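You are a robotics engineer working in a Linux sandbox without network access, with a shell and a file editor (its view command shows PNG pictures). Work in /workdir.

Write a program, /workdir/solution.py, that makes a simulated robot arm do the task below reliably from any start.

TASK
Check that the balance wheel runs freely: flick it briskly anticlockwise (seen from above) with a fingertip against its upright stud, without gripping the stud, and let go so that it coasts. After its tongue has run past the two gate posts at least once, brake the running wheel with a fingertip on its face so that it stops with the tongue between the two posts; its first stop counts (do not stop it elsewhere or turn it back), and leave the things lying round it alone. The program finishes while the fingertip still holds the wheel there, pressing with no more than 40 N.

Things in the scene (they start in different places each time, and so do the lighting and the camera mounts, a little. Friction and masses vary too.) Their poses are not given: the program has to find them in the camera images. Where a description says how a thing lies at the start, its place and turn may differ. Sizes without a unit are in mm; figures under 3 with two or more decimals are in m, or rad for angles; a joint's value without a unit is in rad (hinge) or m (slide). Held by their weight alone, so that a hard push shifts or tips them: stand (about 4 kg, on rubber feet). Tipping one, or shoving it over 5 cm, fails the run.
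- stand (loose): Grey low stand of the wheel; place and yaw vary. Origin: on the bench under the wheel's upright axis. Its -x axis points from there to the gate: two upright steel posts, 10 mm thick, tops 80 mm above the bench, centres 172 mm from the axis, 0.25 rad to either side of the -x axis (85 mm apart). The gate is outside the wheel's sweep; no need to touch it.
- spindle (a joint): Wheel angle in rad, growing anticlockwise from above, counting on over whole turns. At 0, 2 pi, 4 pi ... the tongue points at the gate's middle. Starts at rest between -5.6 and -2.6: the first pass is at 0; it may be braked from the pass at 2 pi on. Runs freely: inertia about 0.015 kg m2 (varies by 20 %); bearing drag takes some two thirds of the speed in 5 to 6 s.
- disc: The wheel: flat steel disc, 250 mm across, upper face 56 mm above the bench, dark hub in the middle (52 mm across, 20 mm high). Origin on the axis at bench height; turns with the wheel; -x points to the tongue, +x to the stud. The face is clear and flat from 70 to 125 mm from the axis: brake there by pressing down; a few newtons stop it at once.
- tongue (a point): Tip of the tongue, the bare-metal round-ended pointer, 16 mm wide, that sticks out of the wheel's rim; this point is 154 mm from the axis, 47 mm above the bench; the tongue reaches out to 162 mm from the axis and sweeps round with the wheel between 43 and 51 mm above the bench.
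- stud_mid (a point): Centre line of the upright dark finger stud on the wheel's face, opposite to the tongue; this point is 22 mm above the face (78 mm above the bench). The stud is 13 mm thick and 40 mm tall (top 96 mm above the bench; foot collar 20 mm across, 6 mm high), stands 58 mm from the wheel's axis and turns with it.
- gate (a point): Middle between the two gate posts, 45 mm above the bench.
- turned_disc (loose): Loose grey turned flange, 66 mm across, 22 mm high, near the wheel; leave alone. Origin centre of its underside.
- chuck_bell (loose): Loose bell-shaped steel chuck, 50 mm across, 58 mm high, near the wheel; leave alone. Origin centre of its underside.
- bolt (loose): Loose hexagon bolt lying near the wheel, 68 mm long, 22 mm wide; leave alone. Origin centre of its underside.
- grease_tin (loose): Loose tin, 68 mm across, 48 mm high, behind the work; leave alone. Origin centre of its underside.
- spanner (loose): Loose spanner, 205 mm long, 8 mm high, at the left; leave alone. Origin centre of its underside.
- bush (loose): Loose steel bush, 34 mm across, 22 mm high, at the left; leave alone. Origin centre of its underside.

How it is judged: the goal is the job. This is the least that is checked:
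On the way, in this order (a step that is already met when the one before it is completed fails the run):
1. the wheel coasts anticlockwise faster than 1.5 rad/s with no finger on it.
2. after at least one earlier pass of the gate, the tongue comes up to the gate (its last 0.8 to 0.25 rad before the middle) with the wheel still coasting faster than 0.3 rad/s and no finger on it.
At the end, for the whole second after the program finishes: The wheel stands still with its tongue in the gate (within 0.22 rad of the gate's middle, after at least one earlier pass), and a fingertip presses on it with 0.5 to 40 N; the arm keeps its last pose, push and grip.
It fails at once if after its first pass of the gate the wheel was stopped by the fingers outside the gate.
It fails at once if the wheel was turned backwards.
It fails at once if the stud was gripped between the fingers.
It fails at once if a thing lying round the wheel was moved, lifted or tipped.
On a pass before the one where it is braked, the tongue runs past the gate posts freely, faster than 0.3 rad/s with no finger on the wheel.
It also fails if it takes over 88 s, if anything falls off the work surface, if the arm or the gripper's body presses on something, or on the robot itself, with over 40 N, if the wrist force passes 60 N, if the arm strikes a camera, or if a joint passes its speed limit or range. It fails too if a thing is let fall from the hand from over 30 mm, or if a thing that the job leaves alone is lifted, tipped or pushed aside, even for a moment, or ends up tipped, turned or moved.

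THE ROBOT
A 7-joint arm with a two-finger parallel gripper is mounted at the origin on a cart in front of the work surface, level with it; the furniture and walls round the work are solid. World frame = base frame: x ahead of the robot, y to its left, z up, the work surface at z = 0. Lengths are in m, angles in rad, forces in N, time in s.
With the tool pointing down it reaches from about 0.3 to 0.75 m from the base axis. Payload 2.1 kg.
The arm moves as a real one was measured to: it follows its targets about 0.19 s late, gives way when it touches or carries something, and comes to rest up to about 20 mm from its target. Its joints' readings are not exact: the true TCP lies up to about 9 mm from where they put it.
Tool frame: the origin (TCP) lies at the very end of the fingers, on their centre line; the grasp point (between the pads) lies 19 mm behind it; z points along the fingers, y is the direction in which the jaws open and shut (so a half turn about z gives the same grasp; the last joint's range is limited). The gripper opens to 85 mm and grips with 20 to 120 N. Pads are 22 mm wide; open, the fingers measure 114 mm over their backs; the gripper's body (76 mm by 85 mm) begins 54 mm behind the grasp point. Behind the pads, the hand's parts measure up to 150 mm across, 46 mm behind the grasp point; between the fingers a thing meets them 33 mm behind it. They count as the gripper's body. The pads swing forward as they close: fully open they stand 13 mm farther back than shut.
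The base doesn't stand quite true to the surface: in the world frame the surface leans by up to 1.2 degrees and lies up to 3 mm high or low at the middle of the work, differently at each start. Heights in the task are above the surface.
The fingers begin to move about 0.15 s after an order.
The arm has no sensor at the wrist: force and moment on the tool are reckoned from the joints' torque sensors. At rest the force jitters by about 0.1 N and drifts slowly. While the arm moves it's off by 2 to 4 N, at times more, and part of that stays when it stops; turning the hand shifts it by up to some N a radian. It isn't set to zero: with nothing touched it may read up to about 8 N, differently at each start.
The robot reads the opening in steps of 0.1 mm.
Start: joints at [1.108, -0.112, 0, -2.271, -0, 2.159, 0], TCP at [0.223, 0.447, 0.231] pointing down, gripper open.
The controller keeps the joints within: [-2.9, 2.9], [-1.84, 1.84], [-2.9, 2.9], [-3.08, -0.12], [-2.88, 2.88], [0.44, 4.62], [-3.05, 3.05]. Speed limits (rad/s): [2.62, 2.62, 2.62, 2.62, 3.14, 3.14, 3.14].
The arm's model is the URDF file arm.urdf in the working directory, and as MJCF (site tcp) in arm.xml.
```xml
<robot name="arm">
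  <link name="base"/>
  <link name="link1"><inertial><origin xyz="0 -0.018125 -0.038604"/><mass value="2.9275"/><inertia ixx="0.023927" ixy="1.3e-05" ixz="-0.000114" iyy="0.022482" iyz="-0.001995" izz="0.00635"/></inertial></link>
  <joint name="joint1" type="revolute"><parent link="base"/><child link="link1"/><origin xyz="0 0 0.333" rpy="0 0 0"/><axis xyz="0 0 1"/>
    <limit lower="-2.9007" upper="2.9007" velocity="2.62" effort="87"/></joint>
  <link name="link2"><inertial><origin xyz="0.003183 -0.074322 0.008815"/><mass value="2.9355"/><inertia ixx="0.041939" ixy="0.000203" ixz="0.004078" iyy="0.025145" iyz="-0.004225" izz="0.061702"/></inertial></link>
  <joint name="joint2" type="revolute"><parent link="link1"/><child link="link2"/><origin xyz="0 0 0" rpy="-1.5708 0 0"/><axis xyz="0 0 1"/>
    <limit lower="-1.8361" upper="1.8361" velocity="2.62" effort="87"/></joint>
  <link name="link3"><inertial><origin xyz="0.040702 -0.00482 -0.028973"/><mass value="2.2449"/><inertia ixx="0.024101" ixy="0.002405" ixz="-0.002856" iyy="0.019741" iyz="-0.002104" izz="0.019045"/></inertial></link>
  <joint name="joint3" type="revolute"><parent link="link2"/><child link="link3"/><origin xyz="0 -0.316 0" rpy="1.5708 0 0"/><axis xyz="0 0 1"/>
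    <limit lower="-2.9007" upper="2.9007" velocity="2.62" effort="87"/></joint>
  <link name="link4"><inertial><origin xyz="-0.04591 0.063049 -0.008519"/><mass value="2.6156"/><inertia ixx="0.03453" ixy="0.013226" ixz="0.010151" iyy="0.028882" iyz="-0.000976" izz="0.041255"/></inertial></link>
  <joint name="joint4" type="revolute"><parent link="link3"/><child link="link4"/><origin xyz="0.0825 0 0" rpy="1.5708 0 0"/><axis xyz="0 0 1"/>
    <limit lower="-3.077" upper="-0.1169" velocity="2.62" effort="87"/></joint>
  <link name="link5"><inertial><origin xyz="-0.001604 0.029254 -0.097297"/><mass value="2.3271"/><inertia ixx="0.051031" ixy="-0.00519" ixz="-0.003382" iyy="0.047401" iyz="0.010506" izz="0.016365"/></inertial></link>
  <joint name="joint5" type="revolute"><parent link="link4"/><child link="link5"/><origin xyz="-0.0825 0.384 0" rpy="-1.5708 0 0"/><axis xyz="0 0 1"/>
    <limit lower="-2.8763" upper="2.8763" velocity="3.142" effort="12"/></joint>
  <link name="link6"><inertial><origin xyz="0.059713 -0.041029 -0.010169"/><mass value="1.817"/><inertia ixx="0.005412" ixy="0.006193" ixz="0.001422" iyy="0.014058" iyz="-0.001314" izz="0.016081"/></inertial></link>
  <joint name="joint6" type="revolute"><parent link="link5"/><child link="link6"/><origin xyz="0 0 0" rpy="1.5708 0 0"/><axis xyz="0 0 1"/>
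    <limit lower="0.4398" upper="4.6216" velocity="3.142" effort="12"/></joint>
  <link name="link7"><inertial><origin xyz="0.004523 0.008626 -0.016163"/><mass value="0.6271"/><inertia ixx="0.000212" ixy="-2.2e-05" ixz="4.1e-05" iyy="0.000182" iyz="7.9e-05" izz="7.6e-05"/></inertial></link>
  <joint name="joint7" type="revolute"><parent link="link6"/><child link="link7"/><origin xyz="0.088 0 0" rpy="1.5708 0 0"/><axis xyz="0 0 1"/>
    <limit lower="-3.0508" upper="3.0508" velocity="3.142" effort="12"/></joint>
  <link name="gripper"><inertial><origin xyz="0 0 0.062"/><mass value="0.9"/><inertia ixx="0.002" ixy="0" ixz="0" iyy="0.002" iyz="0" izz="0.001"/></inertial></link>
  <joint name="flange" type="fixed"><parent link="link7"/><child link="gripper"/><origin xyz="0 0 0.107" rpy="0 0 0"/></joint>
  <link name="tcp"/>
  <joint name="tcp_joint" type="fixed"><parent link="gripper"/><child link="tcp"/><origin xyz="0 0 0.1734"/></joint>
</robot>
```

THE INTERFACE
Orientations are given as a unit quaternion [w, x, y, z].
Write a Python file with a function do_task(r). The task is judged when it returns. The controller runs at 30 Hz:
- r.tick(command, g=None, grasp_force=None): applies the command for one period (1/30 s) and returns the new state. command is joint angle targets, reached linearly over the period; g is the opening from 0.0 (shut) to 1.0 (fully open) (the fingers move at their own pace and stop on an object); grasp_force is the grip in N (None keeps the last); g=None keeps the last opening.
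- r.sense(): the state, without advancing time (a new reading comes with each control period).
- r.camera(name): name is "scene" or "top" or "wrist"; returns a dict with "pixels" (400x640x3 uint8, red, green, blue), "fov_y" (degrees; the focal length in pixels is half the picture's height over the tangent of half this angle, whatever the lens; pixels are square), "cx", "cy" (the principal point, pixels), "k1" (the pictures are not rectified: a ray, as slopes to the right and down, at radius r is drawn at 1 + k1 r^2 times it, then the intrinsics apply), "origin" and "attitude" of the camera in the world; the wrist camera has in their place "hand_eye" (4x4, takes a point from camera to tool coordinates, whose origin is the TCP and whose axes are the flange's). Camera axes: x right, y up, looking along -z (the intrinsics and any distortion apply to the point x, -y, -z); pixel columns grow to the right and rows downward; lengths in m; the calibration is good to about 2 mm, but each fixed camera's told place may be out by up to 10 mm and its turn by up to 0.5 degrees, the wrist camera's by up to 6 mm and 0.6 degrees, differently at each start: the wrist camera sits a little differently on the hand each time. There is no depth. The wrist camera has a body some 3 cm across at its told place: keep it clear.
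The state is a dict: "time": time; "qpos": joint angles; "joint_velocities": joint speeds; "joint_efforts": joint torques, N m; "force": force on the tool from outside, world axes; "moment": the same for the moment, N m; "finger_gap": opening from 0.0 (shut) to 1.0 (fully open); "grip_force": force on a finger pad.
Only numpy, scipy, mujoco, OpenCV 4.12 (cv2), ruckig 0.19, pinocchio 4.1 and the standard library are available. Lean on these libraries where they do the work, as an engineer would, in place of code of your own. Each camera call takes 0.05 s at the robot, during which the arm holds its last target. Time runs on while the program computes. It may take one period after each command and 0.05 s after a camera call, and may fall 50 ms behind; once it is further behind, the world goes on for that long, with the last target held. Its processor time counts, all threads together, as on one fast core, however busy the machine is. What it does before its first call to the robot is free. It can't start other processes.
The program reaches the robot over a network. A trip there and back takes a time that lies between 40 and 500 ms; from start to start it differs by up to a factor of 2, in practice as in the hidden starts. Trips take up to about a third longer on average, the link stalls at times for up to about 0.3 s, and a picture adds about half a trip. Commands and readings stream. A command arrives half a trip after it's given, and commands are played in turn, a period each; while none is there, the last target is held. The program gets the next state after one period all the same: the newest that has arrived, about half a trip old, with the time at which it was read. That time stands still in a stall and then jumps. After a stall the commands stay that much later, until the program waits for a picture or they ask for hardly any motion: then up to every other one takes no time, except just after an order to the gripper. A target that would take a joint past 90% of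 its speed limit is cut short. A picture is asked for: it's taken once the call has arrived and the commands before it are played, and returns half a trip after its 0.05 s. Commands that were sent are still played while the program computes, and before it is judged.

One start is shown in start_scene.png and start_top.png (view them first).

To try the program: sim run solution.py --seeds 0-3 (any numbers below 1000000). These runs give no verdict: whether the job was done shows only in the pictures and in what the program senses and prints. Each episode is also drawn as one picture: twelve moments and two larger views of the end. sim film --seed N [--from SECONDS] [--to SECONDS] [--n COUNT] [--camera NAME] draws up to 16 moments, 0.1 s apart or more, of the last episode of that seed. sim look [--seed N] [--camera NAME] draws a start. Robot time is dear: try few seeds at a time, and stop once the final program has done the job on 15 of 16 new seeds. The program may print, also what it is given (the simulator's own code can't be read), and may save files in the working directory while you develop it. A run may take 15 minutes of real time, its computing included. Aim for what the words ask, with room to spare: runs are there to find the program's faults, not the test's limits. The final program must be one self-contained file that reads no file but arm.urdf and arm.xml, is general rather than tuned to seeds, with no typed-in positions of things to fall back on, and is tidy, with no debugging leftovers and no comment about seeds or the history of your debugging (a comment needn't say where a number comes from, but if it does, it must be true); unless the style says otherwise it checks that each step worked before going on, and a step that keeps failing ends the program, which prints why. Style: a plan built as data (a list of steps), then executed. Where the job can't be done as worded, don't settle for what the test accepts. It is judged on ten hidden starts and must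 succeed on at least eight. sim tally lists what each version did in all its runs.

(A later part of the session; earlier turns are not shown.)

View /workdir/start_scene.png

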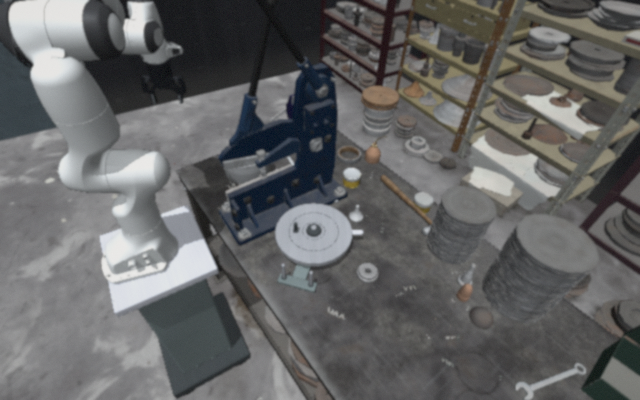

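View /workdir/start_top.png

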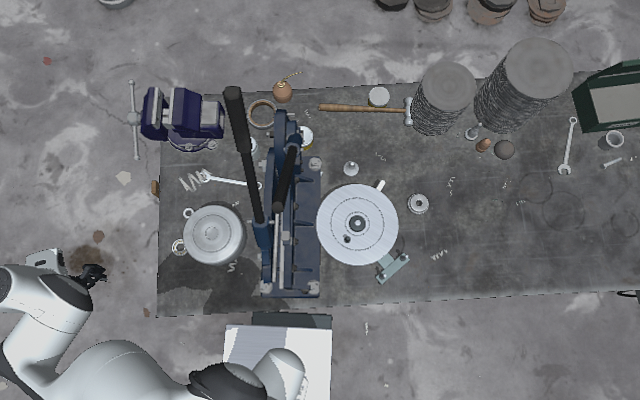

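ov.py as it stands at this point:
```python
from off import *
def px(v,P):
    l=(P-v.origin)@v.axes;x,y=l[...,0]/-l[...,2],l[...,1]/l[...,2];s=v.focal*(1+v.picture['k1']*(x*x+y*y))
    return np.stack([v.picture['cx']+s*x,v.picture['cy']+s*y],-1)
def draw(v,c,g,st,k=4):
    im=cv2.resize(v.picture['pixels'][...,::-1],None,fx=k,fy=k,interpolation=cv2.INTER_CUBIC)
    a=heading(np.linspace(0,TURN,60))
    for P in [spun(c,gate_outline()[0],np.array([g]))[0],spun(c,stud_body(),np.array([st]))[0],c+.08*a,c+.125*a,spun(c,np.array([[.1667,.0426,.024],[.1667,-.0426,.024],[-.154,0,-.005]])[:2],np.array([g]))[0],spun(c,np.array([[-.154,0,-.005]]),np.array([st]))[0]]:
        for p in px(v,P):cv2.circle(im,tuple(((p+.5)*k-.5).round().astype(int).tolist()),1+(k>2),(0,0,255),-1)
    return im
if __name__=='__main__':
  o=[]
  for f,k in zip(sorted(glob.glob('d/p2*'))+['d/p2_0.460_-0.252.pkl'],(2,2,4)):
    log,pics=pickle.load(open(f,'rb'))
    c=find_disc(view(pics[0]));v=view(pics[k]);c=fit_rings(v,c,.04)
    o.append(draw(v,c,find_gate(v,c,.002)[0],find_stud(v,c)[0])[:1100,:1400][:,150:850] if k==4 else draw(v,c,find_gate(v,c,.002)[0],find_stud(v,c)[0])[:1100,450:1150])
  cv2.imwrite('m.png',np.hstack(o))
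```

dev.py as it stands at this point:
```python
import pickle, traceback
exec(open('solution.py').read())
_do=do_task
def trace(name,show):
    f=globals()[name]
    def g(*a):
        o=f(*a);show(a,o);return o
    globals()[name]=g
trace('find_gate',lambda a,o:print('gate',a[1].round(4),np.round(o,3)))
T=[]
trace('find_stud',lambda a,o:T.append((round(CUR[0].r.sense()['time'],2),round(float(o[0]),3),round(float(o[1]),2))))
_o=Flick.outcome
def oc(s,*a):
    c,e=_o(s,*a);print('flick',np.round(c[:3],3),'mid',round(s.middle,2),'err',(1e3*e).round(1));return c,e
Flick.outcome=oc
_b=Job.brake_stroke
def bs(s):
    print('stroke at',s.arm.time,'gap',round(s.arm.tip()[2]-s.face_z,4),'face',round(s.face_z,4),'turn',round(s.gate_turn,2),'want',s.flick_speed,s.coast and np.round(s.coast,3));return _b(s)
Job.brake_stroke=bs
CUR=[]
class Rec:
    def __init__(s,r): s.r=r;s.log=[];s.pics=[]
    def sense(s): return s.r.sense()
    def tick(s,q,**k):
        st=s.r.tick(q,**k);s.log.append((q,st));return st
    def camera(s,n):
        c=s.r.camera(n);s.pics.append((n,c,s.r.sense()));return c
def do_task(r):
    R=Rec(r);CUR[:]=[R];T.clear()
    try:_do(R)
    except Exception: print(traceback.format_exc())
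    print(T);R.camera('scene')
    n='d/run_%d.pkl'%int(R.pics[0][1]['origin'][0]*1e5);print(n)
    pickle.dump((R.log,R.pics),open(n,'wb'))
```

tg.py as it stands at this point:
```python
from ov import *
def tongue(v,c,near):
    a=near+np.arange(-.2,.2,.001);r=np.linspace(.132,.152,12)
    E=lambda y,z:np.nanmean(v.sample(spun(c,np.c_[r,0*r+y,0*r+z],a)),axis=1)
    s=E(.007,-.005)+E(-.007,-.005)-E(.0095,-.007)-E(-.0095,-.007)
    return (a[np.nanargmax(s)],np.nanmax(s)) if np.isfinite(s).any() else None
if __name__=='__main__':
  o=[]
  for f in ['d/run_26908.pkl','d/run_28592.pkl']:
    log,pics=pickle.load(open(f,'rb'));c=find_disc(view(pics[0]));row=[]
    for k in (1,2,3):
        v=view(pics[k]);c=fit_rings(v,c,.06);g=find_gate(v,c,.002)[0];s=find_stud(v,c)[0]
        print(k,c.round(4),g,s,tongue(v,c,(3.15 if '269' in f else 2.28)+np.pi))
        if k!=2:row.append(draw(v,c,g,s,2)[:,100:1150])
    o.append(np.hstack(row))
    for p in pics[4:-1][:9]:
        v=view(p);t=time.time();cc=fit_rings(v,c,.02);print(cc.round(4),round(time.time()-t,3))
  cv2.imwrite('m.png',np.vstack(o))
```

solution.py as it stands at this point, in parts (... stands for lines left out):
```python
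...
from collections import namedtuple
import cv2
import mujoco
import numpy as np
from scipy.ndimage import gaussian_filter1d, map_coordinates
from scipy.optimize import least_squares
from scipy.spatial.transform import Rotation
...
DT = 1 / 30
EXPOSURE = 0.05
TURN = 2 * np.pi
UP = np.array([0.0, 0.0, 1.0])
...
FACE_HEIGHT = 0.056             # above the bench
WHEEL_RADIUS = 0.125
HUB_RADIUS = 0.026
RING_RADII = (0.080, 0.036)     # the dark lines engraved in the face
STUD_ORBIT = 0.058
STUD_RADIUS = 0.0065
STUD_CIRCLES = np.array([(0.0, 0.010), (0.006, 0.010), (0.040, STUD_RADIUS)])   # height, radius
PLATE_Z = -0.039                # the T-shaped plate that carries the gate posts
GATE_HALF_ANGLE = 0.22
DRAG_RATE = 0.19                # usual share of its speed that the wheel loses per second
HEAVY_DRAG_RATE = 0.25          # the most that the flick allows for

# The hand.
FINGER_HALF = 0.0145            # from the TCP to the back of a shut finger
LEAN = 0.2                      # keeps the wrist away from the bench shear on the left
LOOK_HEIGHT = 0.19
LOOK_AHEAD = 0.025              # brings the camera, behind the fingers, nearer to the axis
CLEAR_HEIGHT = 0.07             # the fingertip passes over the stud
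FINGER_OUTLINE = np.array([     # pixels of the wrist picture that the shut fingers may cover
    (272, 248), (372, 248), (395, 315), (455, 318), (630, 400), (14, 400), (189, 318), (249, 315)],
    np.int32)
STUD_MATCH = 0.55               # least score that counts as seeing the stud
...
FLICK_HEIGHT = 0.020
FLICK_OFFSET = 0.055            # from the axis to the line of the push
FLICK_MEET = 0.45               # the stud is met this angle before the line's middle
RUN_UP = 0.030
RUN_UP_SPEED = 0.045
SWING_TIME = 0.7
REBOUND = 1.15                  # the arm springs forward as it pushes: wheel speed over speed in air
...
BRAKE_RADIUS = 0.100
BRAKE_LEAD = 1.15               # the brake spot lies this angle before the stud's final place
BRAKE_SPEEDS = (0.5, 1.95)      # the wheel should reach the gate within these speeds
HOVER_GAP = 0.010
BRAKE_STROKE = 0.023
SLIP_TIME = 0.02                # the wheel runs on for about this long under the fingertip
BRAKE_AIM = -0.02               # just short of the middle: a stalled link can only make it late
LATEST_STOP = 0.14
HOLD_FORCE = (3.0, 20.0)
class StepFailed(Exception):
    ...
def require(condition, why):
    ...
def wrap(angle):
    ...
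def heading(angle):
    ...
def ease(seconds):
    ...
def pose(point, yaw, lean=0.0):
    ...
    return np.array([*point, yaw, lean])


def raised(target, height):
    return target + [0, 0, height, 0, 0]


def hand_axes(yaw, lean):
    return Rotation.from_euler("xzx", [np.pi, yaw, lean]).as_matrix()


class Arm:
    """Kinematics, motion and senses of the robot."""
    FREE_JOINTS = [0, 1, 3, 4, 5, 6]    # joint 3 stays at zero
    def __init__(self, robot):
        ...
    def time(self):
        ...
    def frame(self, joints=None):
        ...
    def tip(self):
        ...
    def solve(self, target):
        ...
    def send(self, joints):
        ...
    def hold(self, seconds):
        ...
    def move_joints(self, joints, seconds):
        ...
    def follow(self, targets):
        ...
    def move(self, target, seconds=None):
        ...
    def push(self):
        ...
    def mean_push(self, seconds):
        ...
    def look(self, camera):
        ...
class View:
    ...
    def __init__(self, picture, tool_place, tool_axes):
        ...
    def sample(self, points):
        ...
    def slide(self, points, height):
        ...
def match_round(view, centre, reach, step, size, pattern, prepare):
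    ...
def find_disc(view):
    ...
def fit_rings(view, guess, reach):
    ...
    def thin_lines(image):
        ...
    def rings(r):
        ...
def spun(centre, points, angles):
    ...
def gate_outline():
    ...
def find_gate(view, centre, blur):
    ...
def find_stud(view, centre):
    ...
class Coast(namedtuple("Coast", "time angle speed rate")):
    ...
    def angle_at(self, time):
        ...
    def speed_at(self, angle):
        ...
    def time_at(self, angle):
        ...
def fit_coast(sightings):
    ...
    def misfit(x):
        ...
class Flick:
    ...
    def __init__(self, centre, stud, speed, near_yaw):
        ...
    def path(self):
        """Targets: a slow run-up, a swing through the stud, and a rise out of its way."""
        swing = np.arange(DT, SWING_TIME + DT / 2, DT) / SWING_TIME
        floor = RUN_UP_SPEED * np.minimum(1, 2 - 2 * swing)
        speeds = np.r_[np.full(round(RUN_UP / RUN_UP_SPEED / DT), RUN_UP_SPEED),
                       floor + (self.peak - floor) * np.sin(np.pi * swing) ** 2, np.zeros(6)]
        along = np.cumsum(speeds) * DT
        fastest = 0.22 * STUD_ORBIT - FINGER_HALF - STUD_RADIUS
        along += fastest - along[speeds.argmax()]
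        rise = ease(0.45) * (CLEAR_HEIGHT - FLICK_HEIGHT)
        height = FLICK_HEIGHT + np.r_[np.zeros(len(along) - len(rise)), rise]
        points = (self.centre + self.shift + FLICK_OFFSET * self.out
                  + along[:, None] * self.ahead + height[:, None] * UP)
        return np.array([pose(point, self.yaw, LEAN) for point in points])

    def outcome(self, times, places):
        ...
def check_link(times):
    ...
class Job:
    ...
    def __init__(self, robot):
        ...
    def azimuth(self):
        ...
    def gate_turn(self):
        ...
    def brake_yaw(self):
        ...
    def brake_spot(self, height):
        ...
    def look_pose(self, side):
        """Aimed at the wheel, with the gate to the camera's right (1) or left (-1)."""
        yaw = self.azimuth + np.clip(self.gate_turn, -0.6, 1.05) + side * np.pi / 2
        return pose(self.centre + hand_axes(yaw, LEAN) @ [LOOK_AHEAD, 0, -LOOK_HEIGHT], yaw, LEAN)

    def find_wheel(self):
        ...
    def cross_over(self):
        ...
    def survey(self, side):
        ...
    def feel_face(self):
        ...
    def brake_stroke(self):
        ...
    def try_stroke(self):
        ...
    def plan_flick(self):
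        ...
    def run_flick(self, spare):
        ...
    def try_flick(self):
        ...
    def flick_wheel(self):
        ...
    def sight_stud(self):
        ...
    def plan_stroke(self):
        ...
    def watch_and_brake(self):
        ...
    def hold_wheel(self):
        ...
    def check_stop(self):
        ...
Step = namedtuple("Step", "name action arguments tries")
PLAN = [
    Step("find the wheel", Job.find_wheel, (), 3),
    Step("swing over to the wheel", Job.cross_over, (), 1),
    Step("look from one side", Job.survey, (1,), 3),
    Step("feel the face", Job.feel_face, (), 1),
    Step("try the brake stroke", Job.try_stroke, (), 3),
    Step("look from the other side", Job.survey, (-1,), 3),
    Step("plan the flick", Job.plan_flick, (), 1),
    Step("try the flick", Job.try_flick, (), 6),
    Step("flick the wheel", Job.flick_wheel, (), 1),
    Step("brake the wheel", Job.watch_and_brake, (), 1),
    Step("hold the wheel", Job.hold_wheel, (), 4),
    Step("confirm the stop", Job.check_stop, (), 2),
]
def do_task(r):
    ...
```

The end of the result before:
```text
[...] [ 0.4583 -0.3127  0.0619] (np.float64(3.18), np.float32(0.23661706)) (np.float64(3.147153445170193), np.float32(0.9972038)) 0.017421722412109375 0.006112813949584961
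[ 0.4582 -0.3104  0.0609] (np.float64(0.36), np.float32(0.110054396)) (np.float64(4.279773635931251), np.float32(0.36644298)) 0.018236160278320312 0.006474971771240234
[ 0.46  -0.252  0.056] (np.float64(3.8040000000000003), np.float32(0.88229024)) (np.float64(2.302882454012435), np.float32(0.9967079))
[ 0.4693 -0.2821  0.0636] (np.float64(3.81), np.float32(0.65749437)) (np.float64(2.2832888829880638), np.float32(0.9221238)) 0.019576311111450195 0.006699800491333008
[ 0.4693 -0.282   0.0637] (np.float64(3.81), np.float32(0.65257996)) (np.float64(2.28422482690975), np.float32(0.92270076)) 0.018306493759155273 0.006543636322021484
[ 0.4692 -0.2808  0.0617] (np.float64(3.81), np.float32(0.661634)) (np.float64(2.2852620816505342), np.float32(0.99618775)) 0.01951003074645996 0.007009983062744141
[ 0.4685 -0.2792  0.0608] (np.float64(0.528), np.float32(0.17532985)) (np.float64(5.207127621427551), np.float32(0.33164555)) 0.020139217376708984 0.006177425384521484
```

```bash
cd /workdir; cat > clr.py <<'E'
from ov import *
import itertools
def spheres(q):
    p,R=A.frame(q);d=A.data;X=lambda i,l:d.xpos[i]+d.xmat[i].reshape(3,3)@np.array(l)
    S=[(X(5,[0,.085,0]),.05),(X(5,[0,.08,-.07]),.04),(X(5,[0,.06,-.14]),.04),(X(5,[0,0,-.22]),.062),(X(5,[0,0,0]),.055),(X(7,[0,0,-.03]),.05),(X(7,[0,0,.05]),.05),(X(7,[.04,.04,.085]),.04),
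       (X(4,[0,0,.05]),.06),(X(4,[0,0,-.05]),.06),(X(3,[0,0,-.05]),.07),(p+R@[-.074,0,-.143],.025),(p+R@[0,.04,-.08],.035),(p+R@[0,-.04,-.08],.035)]
    return S
boxes=[([.5,-.06,0],[.66,.03,.53]),([.24,-.03,0],[.52,.05,.29]),([.3,0,0],[.52,.05,.38]),([.23,-.11,0],[.67,.08,.06])]
caps=[([.534,-.039,.53],[.355,-.048,.83],.02),([.37,.028,.33],[.53,.035,.77],.024)]
def dist(q):
    best=(9,)
    for i,(c,r) in enumerate(spheres(q)):
        for j,(a,b) in enumerate(boxes):best=min(best,(np.linalg.norm(c-np.clip(c,a,b))-r,i,j))
        for j,(a,b,rr) in enumerate(caps):
            a,b=np.array(a),np.array(b);t=np.clip((c-a)@(b-a)/((b-a)@(b-a)),0,1);best=min(best,(np.linalg.norm(c-a-t*(b-a))-r-rr,i,10+j))
    return best
class Fake:
    def __init__(s):s.q=np.array([1.108,-.112,0,-2.271,0,2.159,0]);s.t=0;s.Q=[]
    def sense(s):return dict(qpos=s.q,time=s.t,finger_gap=0)
    def tick(s,q,**k):s.q=q;s.t+=DT;s.Q.append(q);return s.sense()
if __name__=='__main__':
  log,pics=pickle.load(open(sorted(glob.glob('d/p2*'))[1],'rb'));o=[]
  for p in pics[-2:]:
    v=view(p);im=cv2.resize(p[1]['pixels'][...,::-1],None,fx=2,fy=2)
    for c,r in spheres(p[2]['qpos']):cv2.circle(im,tuple((2*px(v,c)).astype(int).tolist()),int(2*r*v.focal/abs(((c-v.origin)@v.axes)[2])),(0,0,255),1)
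    o.append(im[:,100:1000])
  cv2.imwrite('m.png',np.hstack(o))
  W={}
  for x,y,g,th in itertools.product((.42,.56),(-.235,-.39),(2.45,3.14,3.9),(-5.6,-4.8,-4,-3.3,-2.6)):
    r=Fake();J=Job(r);J.centre=np.array([x,y,.058]);J.gate=g;J.stud=g+th+np.pi;J.hover=.014;a=J.arm
    for n,f in [('cross',J.cross_over),('A',lambda:a.move(J.look_pose(1))),('spot',lambda:(a.move(J.brake_spot(.07)),a.move(J.brake_spot(0)),a.move(J.brake_spot(.1)))),('B',lambda:a.move(J.look_pose(-1))),('try',lambda:(J.plan_flick(),J.run_flick(.04))),('flick',J.flick_wheel)]:
        r.Q=[r.q]
        try:f()
        except StepFailed as e:print(x,y,g,th,n,e)
        Q=np.array(r.Q);d=min(dist(q) for q in Q[::6]);sp=(abs(np.diff(Q,axis=0))/DT/([2.62]*4+[3.14]*3)).max()
        W.setdefault(n,[]).append((round(d[0],3),d[1:],round(sp,2),abs(Q[:,6]).max().round(2),Q[:,3].min().round(2),(x,y,g,th)))
  for n,w in W.items():print(n,min(w),'speed',max(k[2] for k in w),'q7',max(k[3] for k in w),'q4',min(k[4] for k in w))
E
python3 clr.py
```

View /workdir/m.png

```text
0.56 -0.39 2.45 -5.6 try the arm cannot reach [ 0.63 -0.44  0.18 -2.63  0.2 ]
0.56 -0.39 2.45 -5.6 flick the arm cannot reach [ 0.63 -0.44  0.18 -2.63  0.2 ]
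Traceback (most recent call last):
  File "/workdir/clr.py", line 35, in <module>
    Q=np.array(r.Q);d=min(dist(q) for q in Q[::6]);sp=(abs(np.diff(Q,axis=0))/DT/([2.62]*4+[3.14]*3)).max()
                                                      ~~~~~~~~~~~~~~~~~~~~~~~~~~~~~~~~~~~~~~~~~~~~~~~~~~~^^
ValueError: zero-size array to reduction operation maximum which has no identity
```

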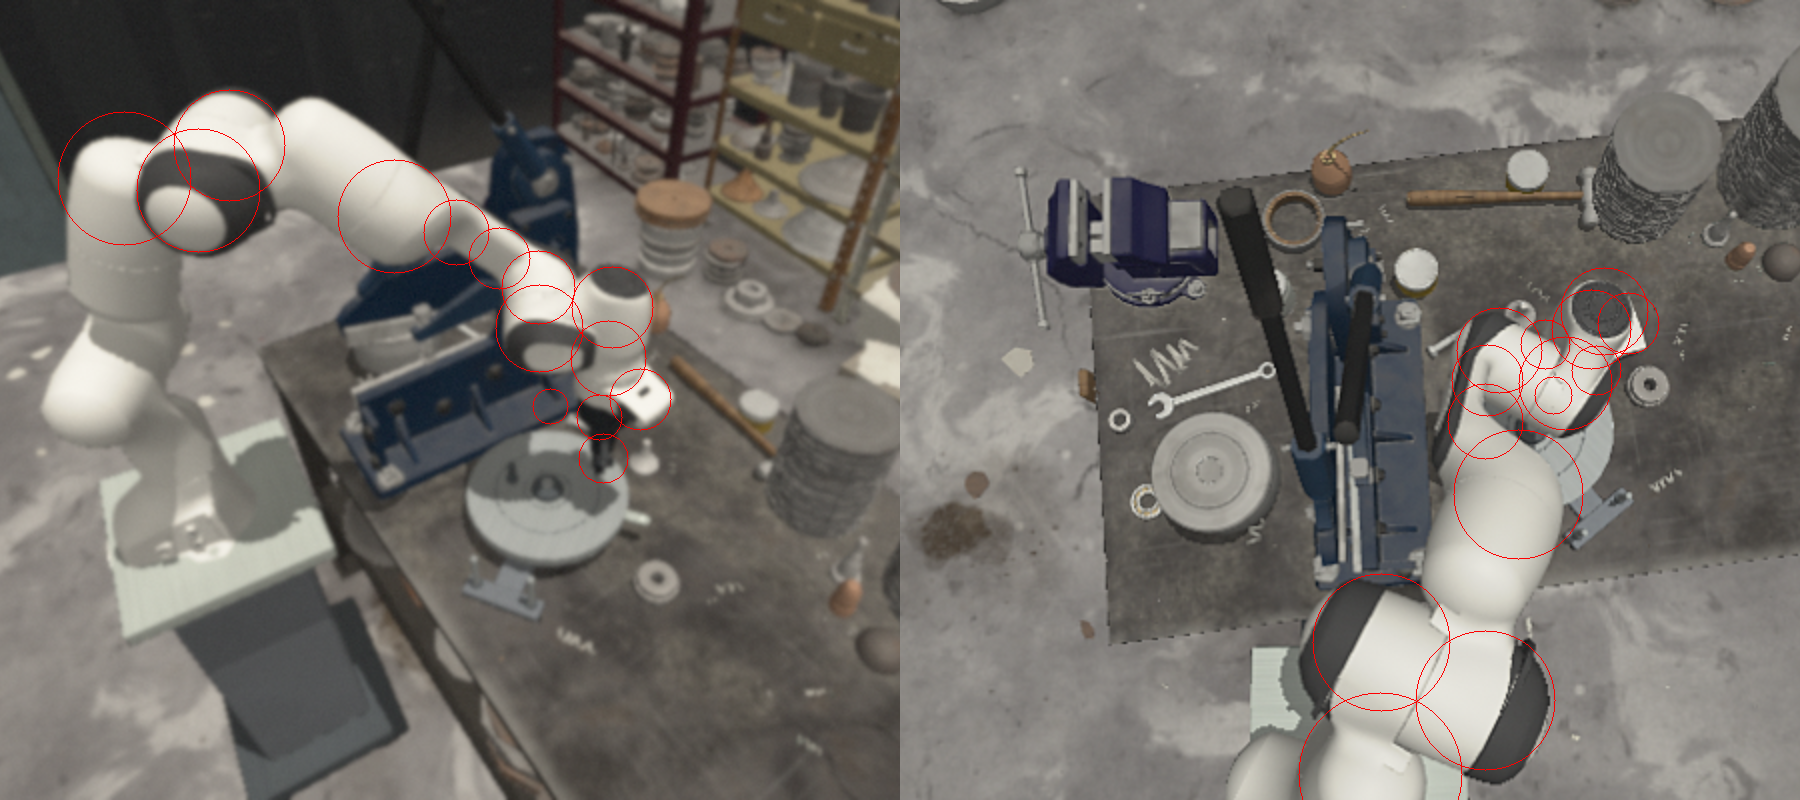

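```bash
cd /workdir; python3 - <<'E'
s=open('solution.py').read()
s=s.replace("LEAN = 0.2                      # keeps the wrist away from the bench shear on the left\n","")
s=s.replace('''def hand_axes(''','''def lean_at(point):
    """Lean that keeps the wrist off the bench shear, which stands straight ahead of the robot."""
    return np.interp(point[1], (-0.35, -0.26), (0.0, 0.2))


def hand_axes(''')
s=s.replace("pose(point, self.yaw, LEAN)","pose(point, self.yaw, lean_at(self.centre))")
s=s.replace("        return pose(self.centre + hand_axes(yaw, LEAN) @ [LOOK_AHEAD, 0, -LOOK_HEIGHT], yaw, LEAN)","""        lean = lean_at(self.centre)
        return pose(self.centre + hand_axes(yaw, lean) @ [LOOK_AHEAD, 0, -LOOK_HEIGHT], yaw, lean)""")
open('solution.py','w').write(s)
E
sed -i 's/Q=np.array(r.Q);/Q=np.array(r.Q+[r.q]);/; s/(-.235,-.39)/(-.235,-.29,-.33,-.39)/;s/(.42,.56)/(.42,.57)/' clr.py; python3 clr.py
```

```text
cross (np.float64(0.099), (13, 2), np.float64(0.72), np.float64(0.0), np.float64(-2.51), (0.42, -0.29, 2.45, -5.6)) speed 0.77 q7 0.0 q4 -2.51
A (np.float64(0.045), (0, 10), np.float64(0.44), np.float64(1.42), np.float64(-2.51), (0.57, -0.235, 2.45, -5.6)) speed 0.71 q7 2.82 q4 -2.52
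spot (np.float64(0.038), (2, 0), np.float64(0.77), np.float64(2.8), np.float64(-1.73), (0.57, -0.235, 3.9, -5.6)) speed 0.77 q7 2.82 q4 -2.35
B (np.float64(0.038), (2, 0), np.float64(0.2), np.float64(0.33), np.float64(-1.52), (0.57, -0.235, 3.9, -5.6)) speed 0.4 q7 1.66 q4 -2.31
try (np.float64(-0.022), (0, 0), np.float64(0.32), np.float64(0.33), np.float64(-2.07), (0.57, -0.235, 3.9, -4.8)) speed 0.74 q7 2.28 q4 -2.63
flick (np.float64(-0.023), (0, 0), np.float64(0.43), np.float64(0.21), np.float64(-2.08), (0.57, -0.235, 3.9, -4.8)) speed 0.7 q7 2.28 q4 -2.65
```

```bash
cd /workdir; python3 - <<'E'
s=open('solution.py').read()
s=s.replace("np.interp(point[1], (-0.35, -0.26), (0.0, 0.2))","np.interp(point[1], (-0.36, -0.24), (0.0, 0.34))")
s=s.replace("lean = lean_at(self.centre)\n","lean = min(lean_at(self.centre), 0.2)\n")
open('solution.py','w').write(s)
E
cat >> clr.py <<'E'
  for x in (.42,.5,.57):print(x,[min(k[0] for n in W if n!='cross' for k in W[n] if k[-1][:2]==(x,y)).item() for y in (-.235,-.26,-.29,-.33,-.39)])
E
sed -i 's/(-.235,-.29,-.33,-.39)/(-.235,-.26,-.29,-.33,-.39)/;s/(.42,.57)/(.42,.5,.57)/' clr.py; python3 clr.py
```

```text
cross (np.float64(0.099), (13, 2), np.float64(0.72), np.float64(0.0), np.float64(-2.51), (0.42, -0.29, 2.45, -5.6)) speed 0.77 q7 0.0 q4 -2.51
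A (np.float64(0.045), (0, 10), np.float64(0.44), np.float64(1.42), np.float64(-2.51), (0.57, -0.235, 2.45, -5.6)) speed 0.71 q7 2.82 q4 -2.52
spot (np.float64(0.038), (2, 0), np.float64(0.77), np.float64(2.8), np.float64(-1.73), (0.57, -0.235, 3.9, -5.6)) speed 0.78 q7 2.82 q4 -2.35
B (np.float64(0.038), (2, 0), np.float64(0.2), np.float64(0.33), np.float64(-1.52), (0.57, -0.235, 3.9, -5.6)) speed 0.4 q7 1.65 q4 -2.31
try (np.float64(0.015), (1, 0), np.float64(0.28), np.float64(0.33), np.float64(-2.0), (0.57, -0.235, 3.9, -4.8)) speed 0.75 q7 2.24 q4 -2.55
flick (np.float64(0.014), (1, 0), np.float64(0.37), np.float64(0.32), np.float64(-2.01), (0.57, -0.235, 3.9, -4.8)) speed 0.73 q7 2.24 q4 -2.56
0.42 [0.034, 0.043, 0.05, 0.061, 0.095]
0.5 [0.02, 0.029, 0.036, 0.045, 0.078]
0.57 [0.014, 0.022, 0.028, 0.038, 0.068]
```

```bash
cd /workdir; sim run dev.py --seeds 11,14,21,25 || echo fail
```

```text
seed 11: ran (36.7 s, 0.14 s of it while the program computed)
  peaks (forces smoothed over 0.04 s; joint_speed as a share of its limit): {'wrist_N': 11.66, 'joint_speed': 0.7}
  printed:
    gate [ 0.532 -0.32   0.056] [2.55  0.958]
    gate [ 0.5448 -0.3251  0.0562] [2.562 0.717]
    stroke at 15.2833 gap 0.0332 face 0.0592 turn -0.04 want None None
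    gate [ 0.5445 -0.3403  0.0549] [2.55 0.65]
    flick [21.925  1.195  2.514] mid 1.08 err [ -1.9  -3.6 -10. ]
    try the flick, attempt 1 of 6: line 11 mm off, speed -7% off
    flick [25.425  1.281  2.701] mid 1.08 err [-0.5 -0.9 -0.2]
    flick [28.958  1.214  3.093] mid 1.08 err [1.8 3.4 0.4]
    stroke at 33.3083 gap 0.0105 face 0.0592 turn -0.04 want 2.70653556128821 [33.15  11.096  1.643  0.187]
    The fingertip presses with 5.5 N.
    The wheel left the finger at about 3.5 rad/s, made 1 free pass(es) and was braked at 1.48 rad/s. Its tongue stands +0.089 rad from the gate's middle.
    Done.
    [(7.43, 0.528, 0.88), (18.56, 0.631, 1.0), (31.11, 5.59, 0.19), (31.28, 3.423, 0.17), (31.46, 5.691, 0.19), (31.64, 5.603, 0.17), (31.82, 3.368, 0.2), (32.0, 5.552, 0.15), (32.17, 2.892, 0.36), (32.35, 3.234, 0.86), (32.53, 3.55, 0.85), (32.71, 3.897, 0.72), (32.88, 4.199, 0.75), (33.07, 4.522, 0.6), (33.24, 4.816, 0.59), (34.7, 5.786, 0.71), (35.18, 5.786, 0.73)]
    d/run_23033.pkl
seed 14: ran (34.43 s, 0.17 s of it while the program computed)
  peaks (forces smoothed over 0.04 s; joint_speed as a share of its limit): {'wrist_N': 16.42, 'joint_speed': 0.69}
  printed:
    gate [ 0.448 -0.26   0.056] [3.822 0.891]
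    gate [ 0.4462 -0.2795  0.0592] [3.822 0.593]
    stroke at 15.5583 gap 0.0337 face 0.0611 turn 1.24 want None None
    gate [ 0.4507 -0.2839  0.058 ] [3.816 0.776]
    flick [22.708  3.847  2.351] mid 3.7 err [ 0.5  0.3 -1. ]
    flick [26.242  3.915  2.84 ] mid 3.7 err [-5.1 -3.2  0.3]
    stroke at 30.8667 gap 0.01 face 0.0611 turn 1.24 want 2.412039242724645 [30.592 12.366  1.272  0.191]
    The fingertip presses with 5.3 N.
    The wheel left the finger at about 2.9 rad/s, made 1 free pass(es) and was braked at 1.10 rad/s. Its tongue stands -0.058 rad from the gate's middle.
    Done.
    [(7.62, 3.276, 1.0), (18.91, 3.248, 1.0), (28.44, 0.055, 0.33), (28.67, 0.673, 0.35), (28.9, 0.689, 0.33), (29.12, 0.68, 0.37), (29.35, 4.127, 0.36), (29.57, 4.485, 0.86), (29.8, 4.829, 0.75), (30.02, 5.168, 0.61), (30.25, 5.485, 0.61), (30.48, 5.793, 0.68), (30.7, 6.079, 0.76), (32.3, 0.623, 0.76), (32.83, 0.62, 0.79)]
    d/run_22877.pkl
seed 21: ran (36.81 s, 0.13 s of it while the program computed)
  peaks (forces smoothed over 0.04 s; joint_speed as a share of its limit): {'wrist_N': 13.69, 'joint_speed': 0.69}
  printed:
    gate [ 0.496 -0.288  0.056] [2.82  0.919]
    gate [ 0.4846 -0.3072  0.0628] [2.838 0.665]
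    stroke at 15.1833 gap 0.0336 face 0.0646 turn 0.26 want None None
    gate [ 0.4886 -0.3065  0.0631] [2.832 0.759]
    flick [21.958  2.98   2.561] mid 2.71 err [-3.4  1.6 -3.2]
    try the flick, attempt 1 of 6: line 5 mm off, speed +6% off
    flick [25.392  2.963  2.401] mid 2.71 err [ 0.1 -0.1 -0.2]
    flick [28.858  2.979  2.42 ] mid 2.71 err [-0.3  0.2 -0.5]
    stroke at 33.525 gap 0.0105 face 0.0646 turn 0.26 want 2.412681479658234 [33.342 11.544  1.287  0.189]
    The fingertip presses with 6.7 N.
    The wheel left the finger at about 2.9 rad/s, made 1 free pass(es) and was braked at 1.15 rad/s. Its tongue stands -0.005 rad from the gate's middle.
    Done.
    [(7.27, 2.255, 0.98), (18.32, 2.261, 1.0), (31.04, 3.478, 0.22), (31.19, 3.488, 0.18), (31.34, 3.663, 0.23), (31.49, 3.678, 0.2), (31.64, 3.489, 0.21), (31.79, 3.533, 0.17), (31.94, 3.657, 0.2), (32.08, 3.323, 0.43), (32.23, 3.552, 0.81), (32.38, 3.778, 0.74), (32.53, 3.992, 0.61), (32.68, 4.238, 0.61), (32.83, 4.458, 0.64), (32.98, 4.667, 0.72), (33.13, 4.872, 0.72), (33.27, 5.074, 0.75), (33.42, 5.257, 0.76), (34.88, 5.971, 0.84), (35.33, 5.972, 0.84)]
    d/run_28949.pkl
seed 25: ran (37.14 s, 0.16 s of it while the program computed)
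  peaks (forces smoothed over 0.04 s; joint_speed as a share of its limit): {'wrist_N': 13.7, 'joint_speed': 0.71}
  printed:
    gate [ 0.508 -0.328  0.056] [3.09  0.865]
    gate [ 0.5175 -0.3388  0.0615] [3.084 0.733]
    stroke at 15.25 gap 0.0331 face 0.0618 turn 0.52 want None None
    gate [ 0.5077 -0.3442  0.0615] [3.078 0.746]
    flick [21.817  1.233  2.644] mid 1.04 err [ -2.2  -3.7 -10. ]
    try the flick, attempt 1 of 6: line 11 mm off, speed -7% off
    flick [25.283  1.234  2.825] mid 1.04 err [-0.6 -1.  -0.1]
    flick [28.817  1.184  3.304] mid 1.04 err [2.8 4.8 0.4]
    stroke at 33.8583 gap 0.0108 face 0.0618 turn 0.53 want 2.8301077843890328 [33.708 11.827  1.286  0.198]
    The fingertip presses with 6.6 N.
    The wheel left the finger at about 3.4 rad/s, made 1 free pass(es) and was braked at 1.15 rad/s. Its tongue stands -0.051 rad from the gate's middle.
    Done.
    [(7.31, 0.621, 0.99), (18.43, 0.587, 1.0), (30.97, 4.03, 0.24), (31.12, 4.0, 0.24), (31.27, 6.247, 0.2), (31.41, 0.004, 0.21), (31.56, 4.016, 0.17), (31.68, 4.126, 0.17), (31.87, -0.007, 0.18), (32.02, 6.13, 0.18), (32.16, 6.244, 0.21), (32.31, 3.326, 0.27), (32.46, 3.582, 0.55), (32.61, 3.812, 0.84), (32.76, 4.059, 0.84), (32.9, 4.293, 0.66), (33.05, 4.528, 0.59), (33.2, 4.743, 0.64), (33.35, 4.953, 0.7), (33.5, 5.161, 0.75), (33.65, 5.355, 0.81), (33.79, 5.537, 0.81), (35.21, 6.169, 0.91), (35.66, 6.172, 0.92)]
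    d/run_26740.pkl
seed 11 drawn, picture: /workdir/pics/film_10_11.png
seed 14 drawn, picture: /workdir/pics/film_10_14.png
seed 21 drawn, picture: /workdir/pics/film_10_21.png
seed 25 drawn, picture: /workdir/pics/film_10_25.png
4 run
```

```bash
cd /workdir; cat > an2.py <<'E'
from tg import *
import warnings;warnings.simplefilter('ignore')
for f,fz,ts,co in [('23033',.0592,33.308,(33.15,11.096,1.643,.187)),('22877',.0611,30.867,(30.592,12.366,1.272,.191)),('28949',.0646,33.525,(33.342,11.544,1.287,.189)),('26740',.0618,33.858,(33.708,11.827,1.286,.198))]:
    log,pics=pickle.load(open(f'd/run_{f}.pkl','rb'));v=view(pics[0]);c=find_disc(v);s0=find_stud(v,c)[0];print(f,'top',s0)
    for k in (1,2,3):
        v=view(pics[k]);c=fit_rings(v,c,.06);print('  ',pics[k][2]['time'],c.round(4),find_stud(v,c),tongue(v,c,s0+np.pi))
    T=np.array([s['time'] for q,s in log]);P=np.array([A.frame(s['qpos'])[0] for q,s in log]);Fz=np.array([s['force'][2] for q,s in log])
    d=P-c;ang=np.unwrap(np.arctan2(d[:,1],d[:,0]))
    m=np.where((P[:,2]<fz+.0015)&(T<16))[0];print('  probe tang mm',((ang[m]-ang[m[0]])*100).round(2).tolist(),'\n  z',((P[m,2]-fz)*1e3).round(1).tolist())
    m=np.where((T>=ts)&(T<ts+.8))[0];print('  stroke',[(round(T[i]-ts,3).item(),round((P[i,2]-fz)*1e3,1).item(),round((ang[i]-ang[m[0]])*100,1).item()) for i in m[4:]])
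    i=m[P[m,2]<fz+.0003][0];tc=T[i-1]+(P[i-1,2]-fz)/((P[i-2,2]-P[i-1,2])/(T[i-1]-T[i-2]))
    v=view(pics[-2]);cc=fit_rings(v,c,.02);end=find_stud(v,cc)[0];C=Coast(*co);print('  contact',tc-ts,'end-pred',wrap(end-C.angle_at(tc)),'in s',wrap(end-C.angle_at(tc))/C.speed_at(C.angle_at(tc)))
    m=np.where((T>15)&(T<17))[0];j=np.where(T>pics[2][2]['time'])[0][:22];print('  air',[(round(T[i]-pics[2][2]['time'],3).item(),round((P[j[0],2]-P[i,2])*1e3,1).item()) for i in j[4:]])
E
python3 an2.py
```

View /workdir/pics/film_10_14.png

```text
23033 top 0.5227177155140735
   7.4333 [ 0.5448 -0.3251  0.0562] (np.float64(0.5279136239158098), np.float32(0.8810896)) (np.float64(3.4923103691038664), np.float32(0.15292096))
   15.2833 [ 0.5465 -0.3356  0.0551] (np.float64(6.1925004038652105), np.float32(0.18245867)) (np.float64(3.726310369103867), np.float32(1.9924157))
   18.5 [ 0.5445 -0.3403  0.0549] (np.float64(0.6307147008826673), np.float32(0.99999154)) (np.float64(3.6163103691038665), np.float32(0.082244396))
  probe tang mm [0.0, 0.01, 0.02, 0.08, 0.25, 0.49, 0.49, 0.49, 0.49, 0.49, 0.49, 0.49, 0.49, 0.49, 0.49, 0.48, 0.49, 0.53, 0.64, 0.9, 1.4] 
  z [1.4, 0.9, 0.4, -0.1, -0.0, 0.0, 0.0, 0.0, 0.0, 0.0, 0.0, -0.0, -0.0, -0.0, -0.0, -0.0, -0.0, 0.0, 0.2, 0.5, 1.2]
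  stroke [(0.134, 10.5, -0.0), (0.167, 10.5, 0.0), (0.2, 10.5, -0.0), (0.234, 10.1, 0.1), (0.267, 9.0, 0.4), (0.3, 7.2, 0.7), (0.334, 4.8, 0.8), (0.367, 2.0, 0.8), (0.4, -0.6, 1.4), (0.434, -0.0, 4.1), (0.467, 0.1, 5.0), (0.5, -0.1, 5.8), (0.534, -0.1, 6.0), (0.567, -0.1, 6.0), (0.6, -0.1, 6.0), (0.634, -0.1, 6.0), (0.667, -0.1, 6.0), (0.7, -0.1, 6.0), (0.734, -0.1, 6.0), (0.767, -0.1, 6.0)]
  contact 0.39126960462634486 end-pred 0.11523203780812796 in s 0.07772192499836254
  air [(0.167, 0.0), (0.2, 0.1), (0.233, 0.5), (0.267, 1.6), (0.3, 3.6), (0.333, 6.1), (0.367, 8.8), (0.4, 11.6), (0.433, 14.1), (0.467, 16.2), (0.5, 17.9), (0.533, 19.2), (0.567, 20.1), (0.6, 20.6), (0.633, 20.8), (0.667, 20.8), (0.7, 20.7), (0.733, 20.7)]
22877 top 3.27295705772132
   7.5583 [ 0.4462 -0.2795  0.0592] (np.float64(3.2759760933941386), np.float32(0.99758214)) (np.float64(6.414549711311113), np.float32(1.1065168))
   15.5583 [ 0.4542 -0.2788  0.0602] (np.float64(0.5351524760848831), np.float32(0.3985707)) (np.float64(6.412549711311113), np.float32(0.9681835))
   18.8583 [ 0.4507 -0.284   0.058 ] (np.float64(3.2483702881500878), np.float32(0.99873793)) (np.float64(6.401549711311113), np.float32(0.86177826))
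  probe tang mm [0.0, -0.01, -0.02, -0.03, -0.03, -0.03, -0.04, -0.04, -0.03, -0.03, -0.03, -0.03, -0.03, -0.03, -0.03, -0.04, -0.03, -0.04, -0.04, -0.04, -0.06, -0.09] 
  z [1.4, 0.9, 0.3, -0.0, -0.0, -0.0, -0.0, -0.0, -0.0, -0.0, -0.0, -0.0, -0.0, -0.0, -0.0, -0.0, -0.0, -0.0, 0.1, 0.2, 0.5, 1.1]
  stroke [(0.166, 10.0, -0.0), (0.2, 10.0, -0.0), (0.233, 9.9, -0.0), (0.266, 9.5, -0.1), (0.3, 8.4, -0.2), (0.333, 6.5, -0.2), (0.366, 4.1, -0.3), (0.4, 1.3, -0.3), (0.433, -0.7, 0.1), (0.466, -0.1, 0.4), (0.5, -0.1, 0.5), (0.533, -0.1, 0.3), (0.566, -0.1, 0.1), (0.6, -0.1, -0.1), (0.633, -0.1, -0.2), (0.666, -0.1, -0.3), (0.7, -0.1, -0.4), (0.733, -0.1, -0.4), (0.766, -0.1, -0.4), (0.8, -0.1, -0.4)]
  contact 0.4157501423451393 end-pred -0.0027974513811805934 in s -0.0025094198574578067
  air [(0.167, -0.0), (0.2, -0.0), (0.233, 0.1), (0.267, 0.5), (0.3, 1.6), (0.333, 3.6), (0.367, 6.1), (0.4, 8.8), (0.433, 11.6), (0.467, 14.0), (0.5, 16.2), (0.533, 17.9), (0.567, 19.3), (0.6, 20.1), (0.633, 20.7), (0.667, 20.9), (0.7, 20.9), (0.733, 20.8)]
28949 top 2.2328355902474457
   7.2083 [ 0.4846 -0.3072  0.0628] (np.float64(2.254707329082719), np.float32(0.9825512)) (np.float64(5.403428243837238), np.float32(1.7621031))
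   15.1833 [ 0.4877 -0.3024  0.0637] (np.float64(6.24369991993825), np.float32(0.16506183)) (np.float64(5.418428243837239), np.float32(1.5256658))
   18.325 [ 0.4886 -0.3065  0.0631] (np.float64(2.261326073642304), np.float32(0.99976075)) (np.float64(5.418428243837239), np.float32(1.6961184))
  probe tang mm [0.0, -0.0, -0.0, 0.07, 0.17, 0.2, 0.19, 0.19, 0.18, 0.17, 0.17, 0.17, 0.17, 0.17, 0.17, 0.17, 0.18, 0.23, 0.3, 0.42] 
  z [1.1, 0.6, 0.1, -0.1, -0.1, -0.0, -0.1, -0.0, -0.1, -0.1, -0.1, -0.1, -0.1, -0.1, -0.1, -0.1, -0.0, 0.1, 0.4, 0.9]
  stroke [(0.133, 10.5, 0.0), (0.167, 10.4, 0.0), (0.2, 10.2, 0.1), (0.233, 9.4, 0.4), (0.267, 7.8, 0.7), (0.3, 5.5, 0.9), (0.333, 2.8, 0.9), (0.367, -0.1, 0.8), (0.4, -0.6, 2.7), (0.433, -0.0, 4.1), (0.467, -0.3, 4.4), (0.5, -0.3, 4.4), (0.533, -0.3, 4.4), (0.567, -0.3, 4.4), (0.6, -0.3, 4.4), (0.633, -0.3, 4.4), (0.667, -0.3, 4.4), (0.7, -0.3, 4.4), (0.733, -0.3, 4.4), (0.767, -0.3, 4.4)]
  contact 0.36758451018507543 end-pred 0.03713011930969312 in s 0.032014055005434396
  air [(0.167, -0.0), (0.2, 0.2), (0.233, 0.9), (0.267, 2.5), (0.3, 4.8), (0.333, 7.5), (0.367, 10.3), (0.4, 12.9), (0.433, 15.2), (0.467, 17.2), (0.5, 18.7), (0.533, 19.8), (0.567, 20.5), (0.6, 20.8), (0.633, 20.8), (0.667, 20.8), (0.7, 20.8), (0.733, 20.8)]
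26740 top 0.6193754456540416
   7.2583 [ 0.5175 -0.3388  0.0615] (np.float64(0.6214611305157998), np.float32(0.9908423)) (np.float64(3.7639680992438347), np.float32(2.3536308))
   15.25 [ 0.5099 -0.3429  0.0617] (np.float64(0.5848685699334871), np.float32(0.3214063)) (np.float64(3.746968099243835), np.float32(2.2544637))
   18.4333 [ 0.5077 -0.3442  0.0615] (np.float64(0.587060880990219), np.float32(0.9999632)) (np.float64(3.7249680992438345), np.float32(2.1691275))
  probe tang mm [0.0, 0.01, 0.02, 0.03, 0.05, 0.04, 0.05, 0.04, 0.04, 0.04, 0.04, 0.04, 0.05, 0.04, 0.05, 0.06, 0.09, 0.14, 0.27] 
  z [1.0, 0.5, 0.0, 0.0, 0.0, 0.0, 0.0, 0.0, 0.0, 0.0, 0.0, 0.0, 0.0, 0.0, 0.0, 0.1, 0.3, 0.5, 1.1]
  stroke [(0.134, 10.8, -0.0), (0.167, 10.8, -0.0), (0.2, 10.6, 0.0), (0.234, 9.7, 0.1), (0.267, 8.1, 0.3), (0.3, 5.7, 0.3), (0.334, 3.0, 0.3), (0.367, 0.1, 0.2), (0.4, -0.2, 1.9), (0.434, 0.2, 3.3), (0.467, 0.0, 4.0), (0.5, -0.0, 4.3), (0.534, -0.0, 4.3), (0.567, -0.0, 4.3), (0.6, -0.0, 4.3), (0.634, -0.0, 4.3), (0.667, -0.0, 4.3), (0.7, -0.0, 4.3), (0.734, -0.0, 4.3), (0.767, -0.0, 4.3)]
  contact 0.3696334010210123 end-pred -0.007924850214964252 in s -0.00683020171520452
  air [(0.167, -0.0), (0.2, 0.2), (0.233, 1.0), (0.267, 2.6), (0.3, 4.8), (0.333, 7.5), (0.367, 10.3), (0.4, 12.9), (0.433, 15.2), (0.467, 17.2), (0.5, 18.7), (0.533, 19.7), (0.567, 20.4), (0.6, 20.7), (0.633, 20.7), (0.667, 20.7), (0.7, 20.7), (0.733, 20.7)]
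```

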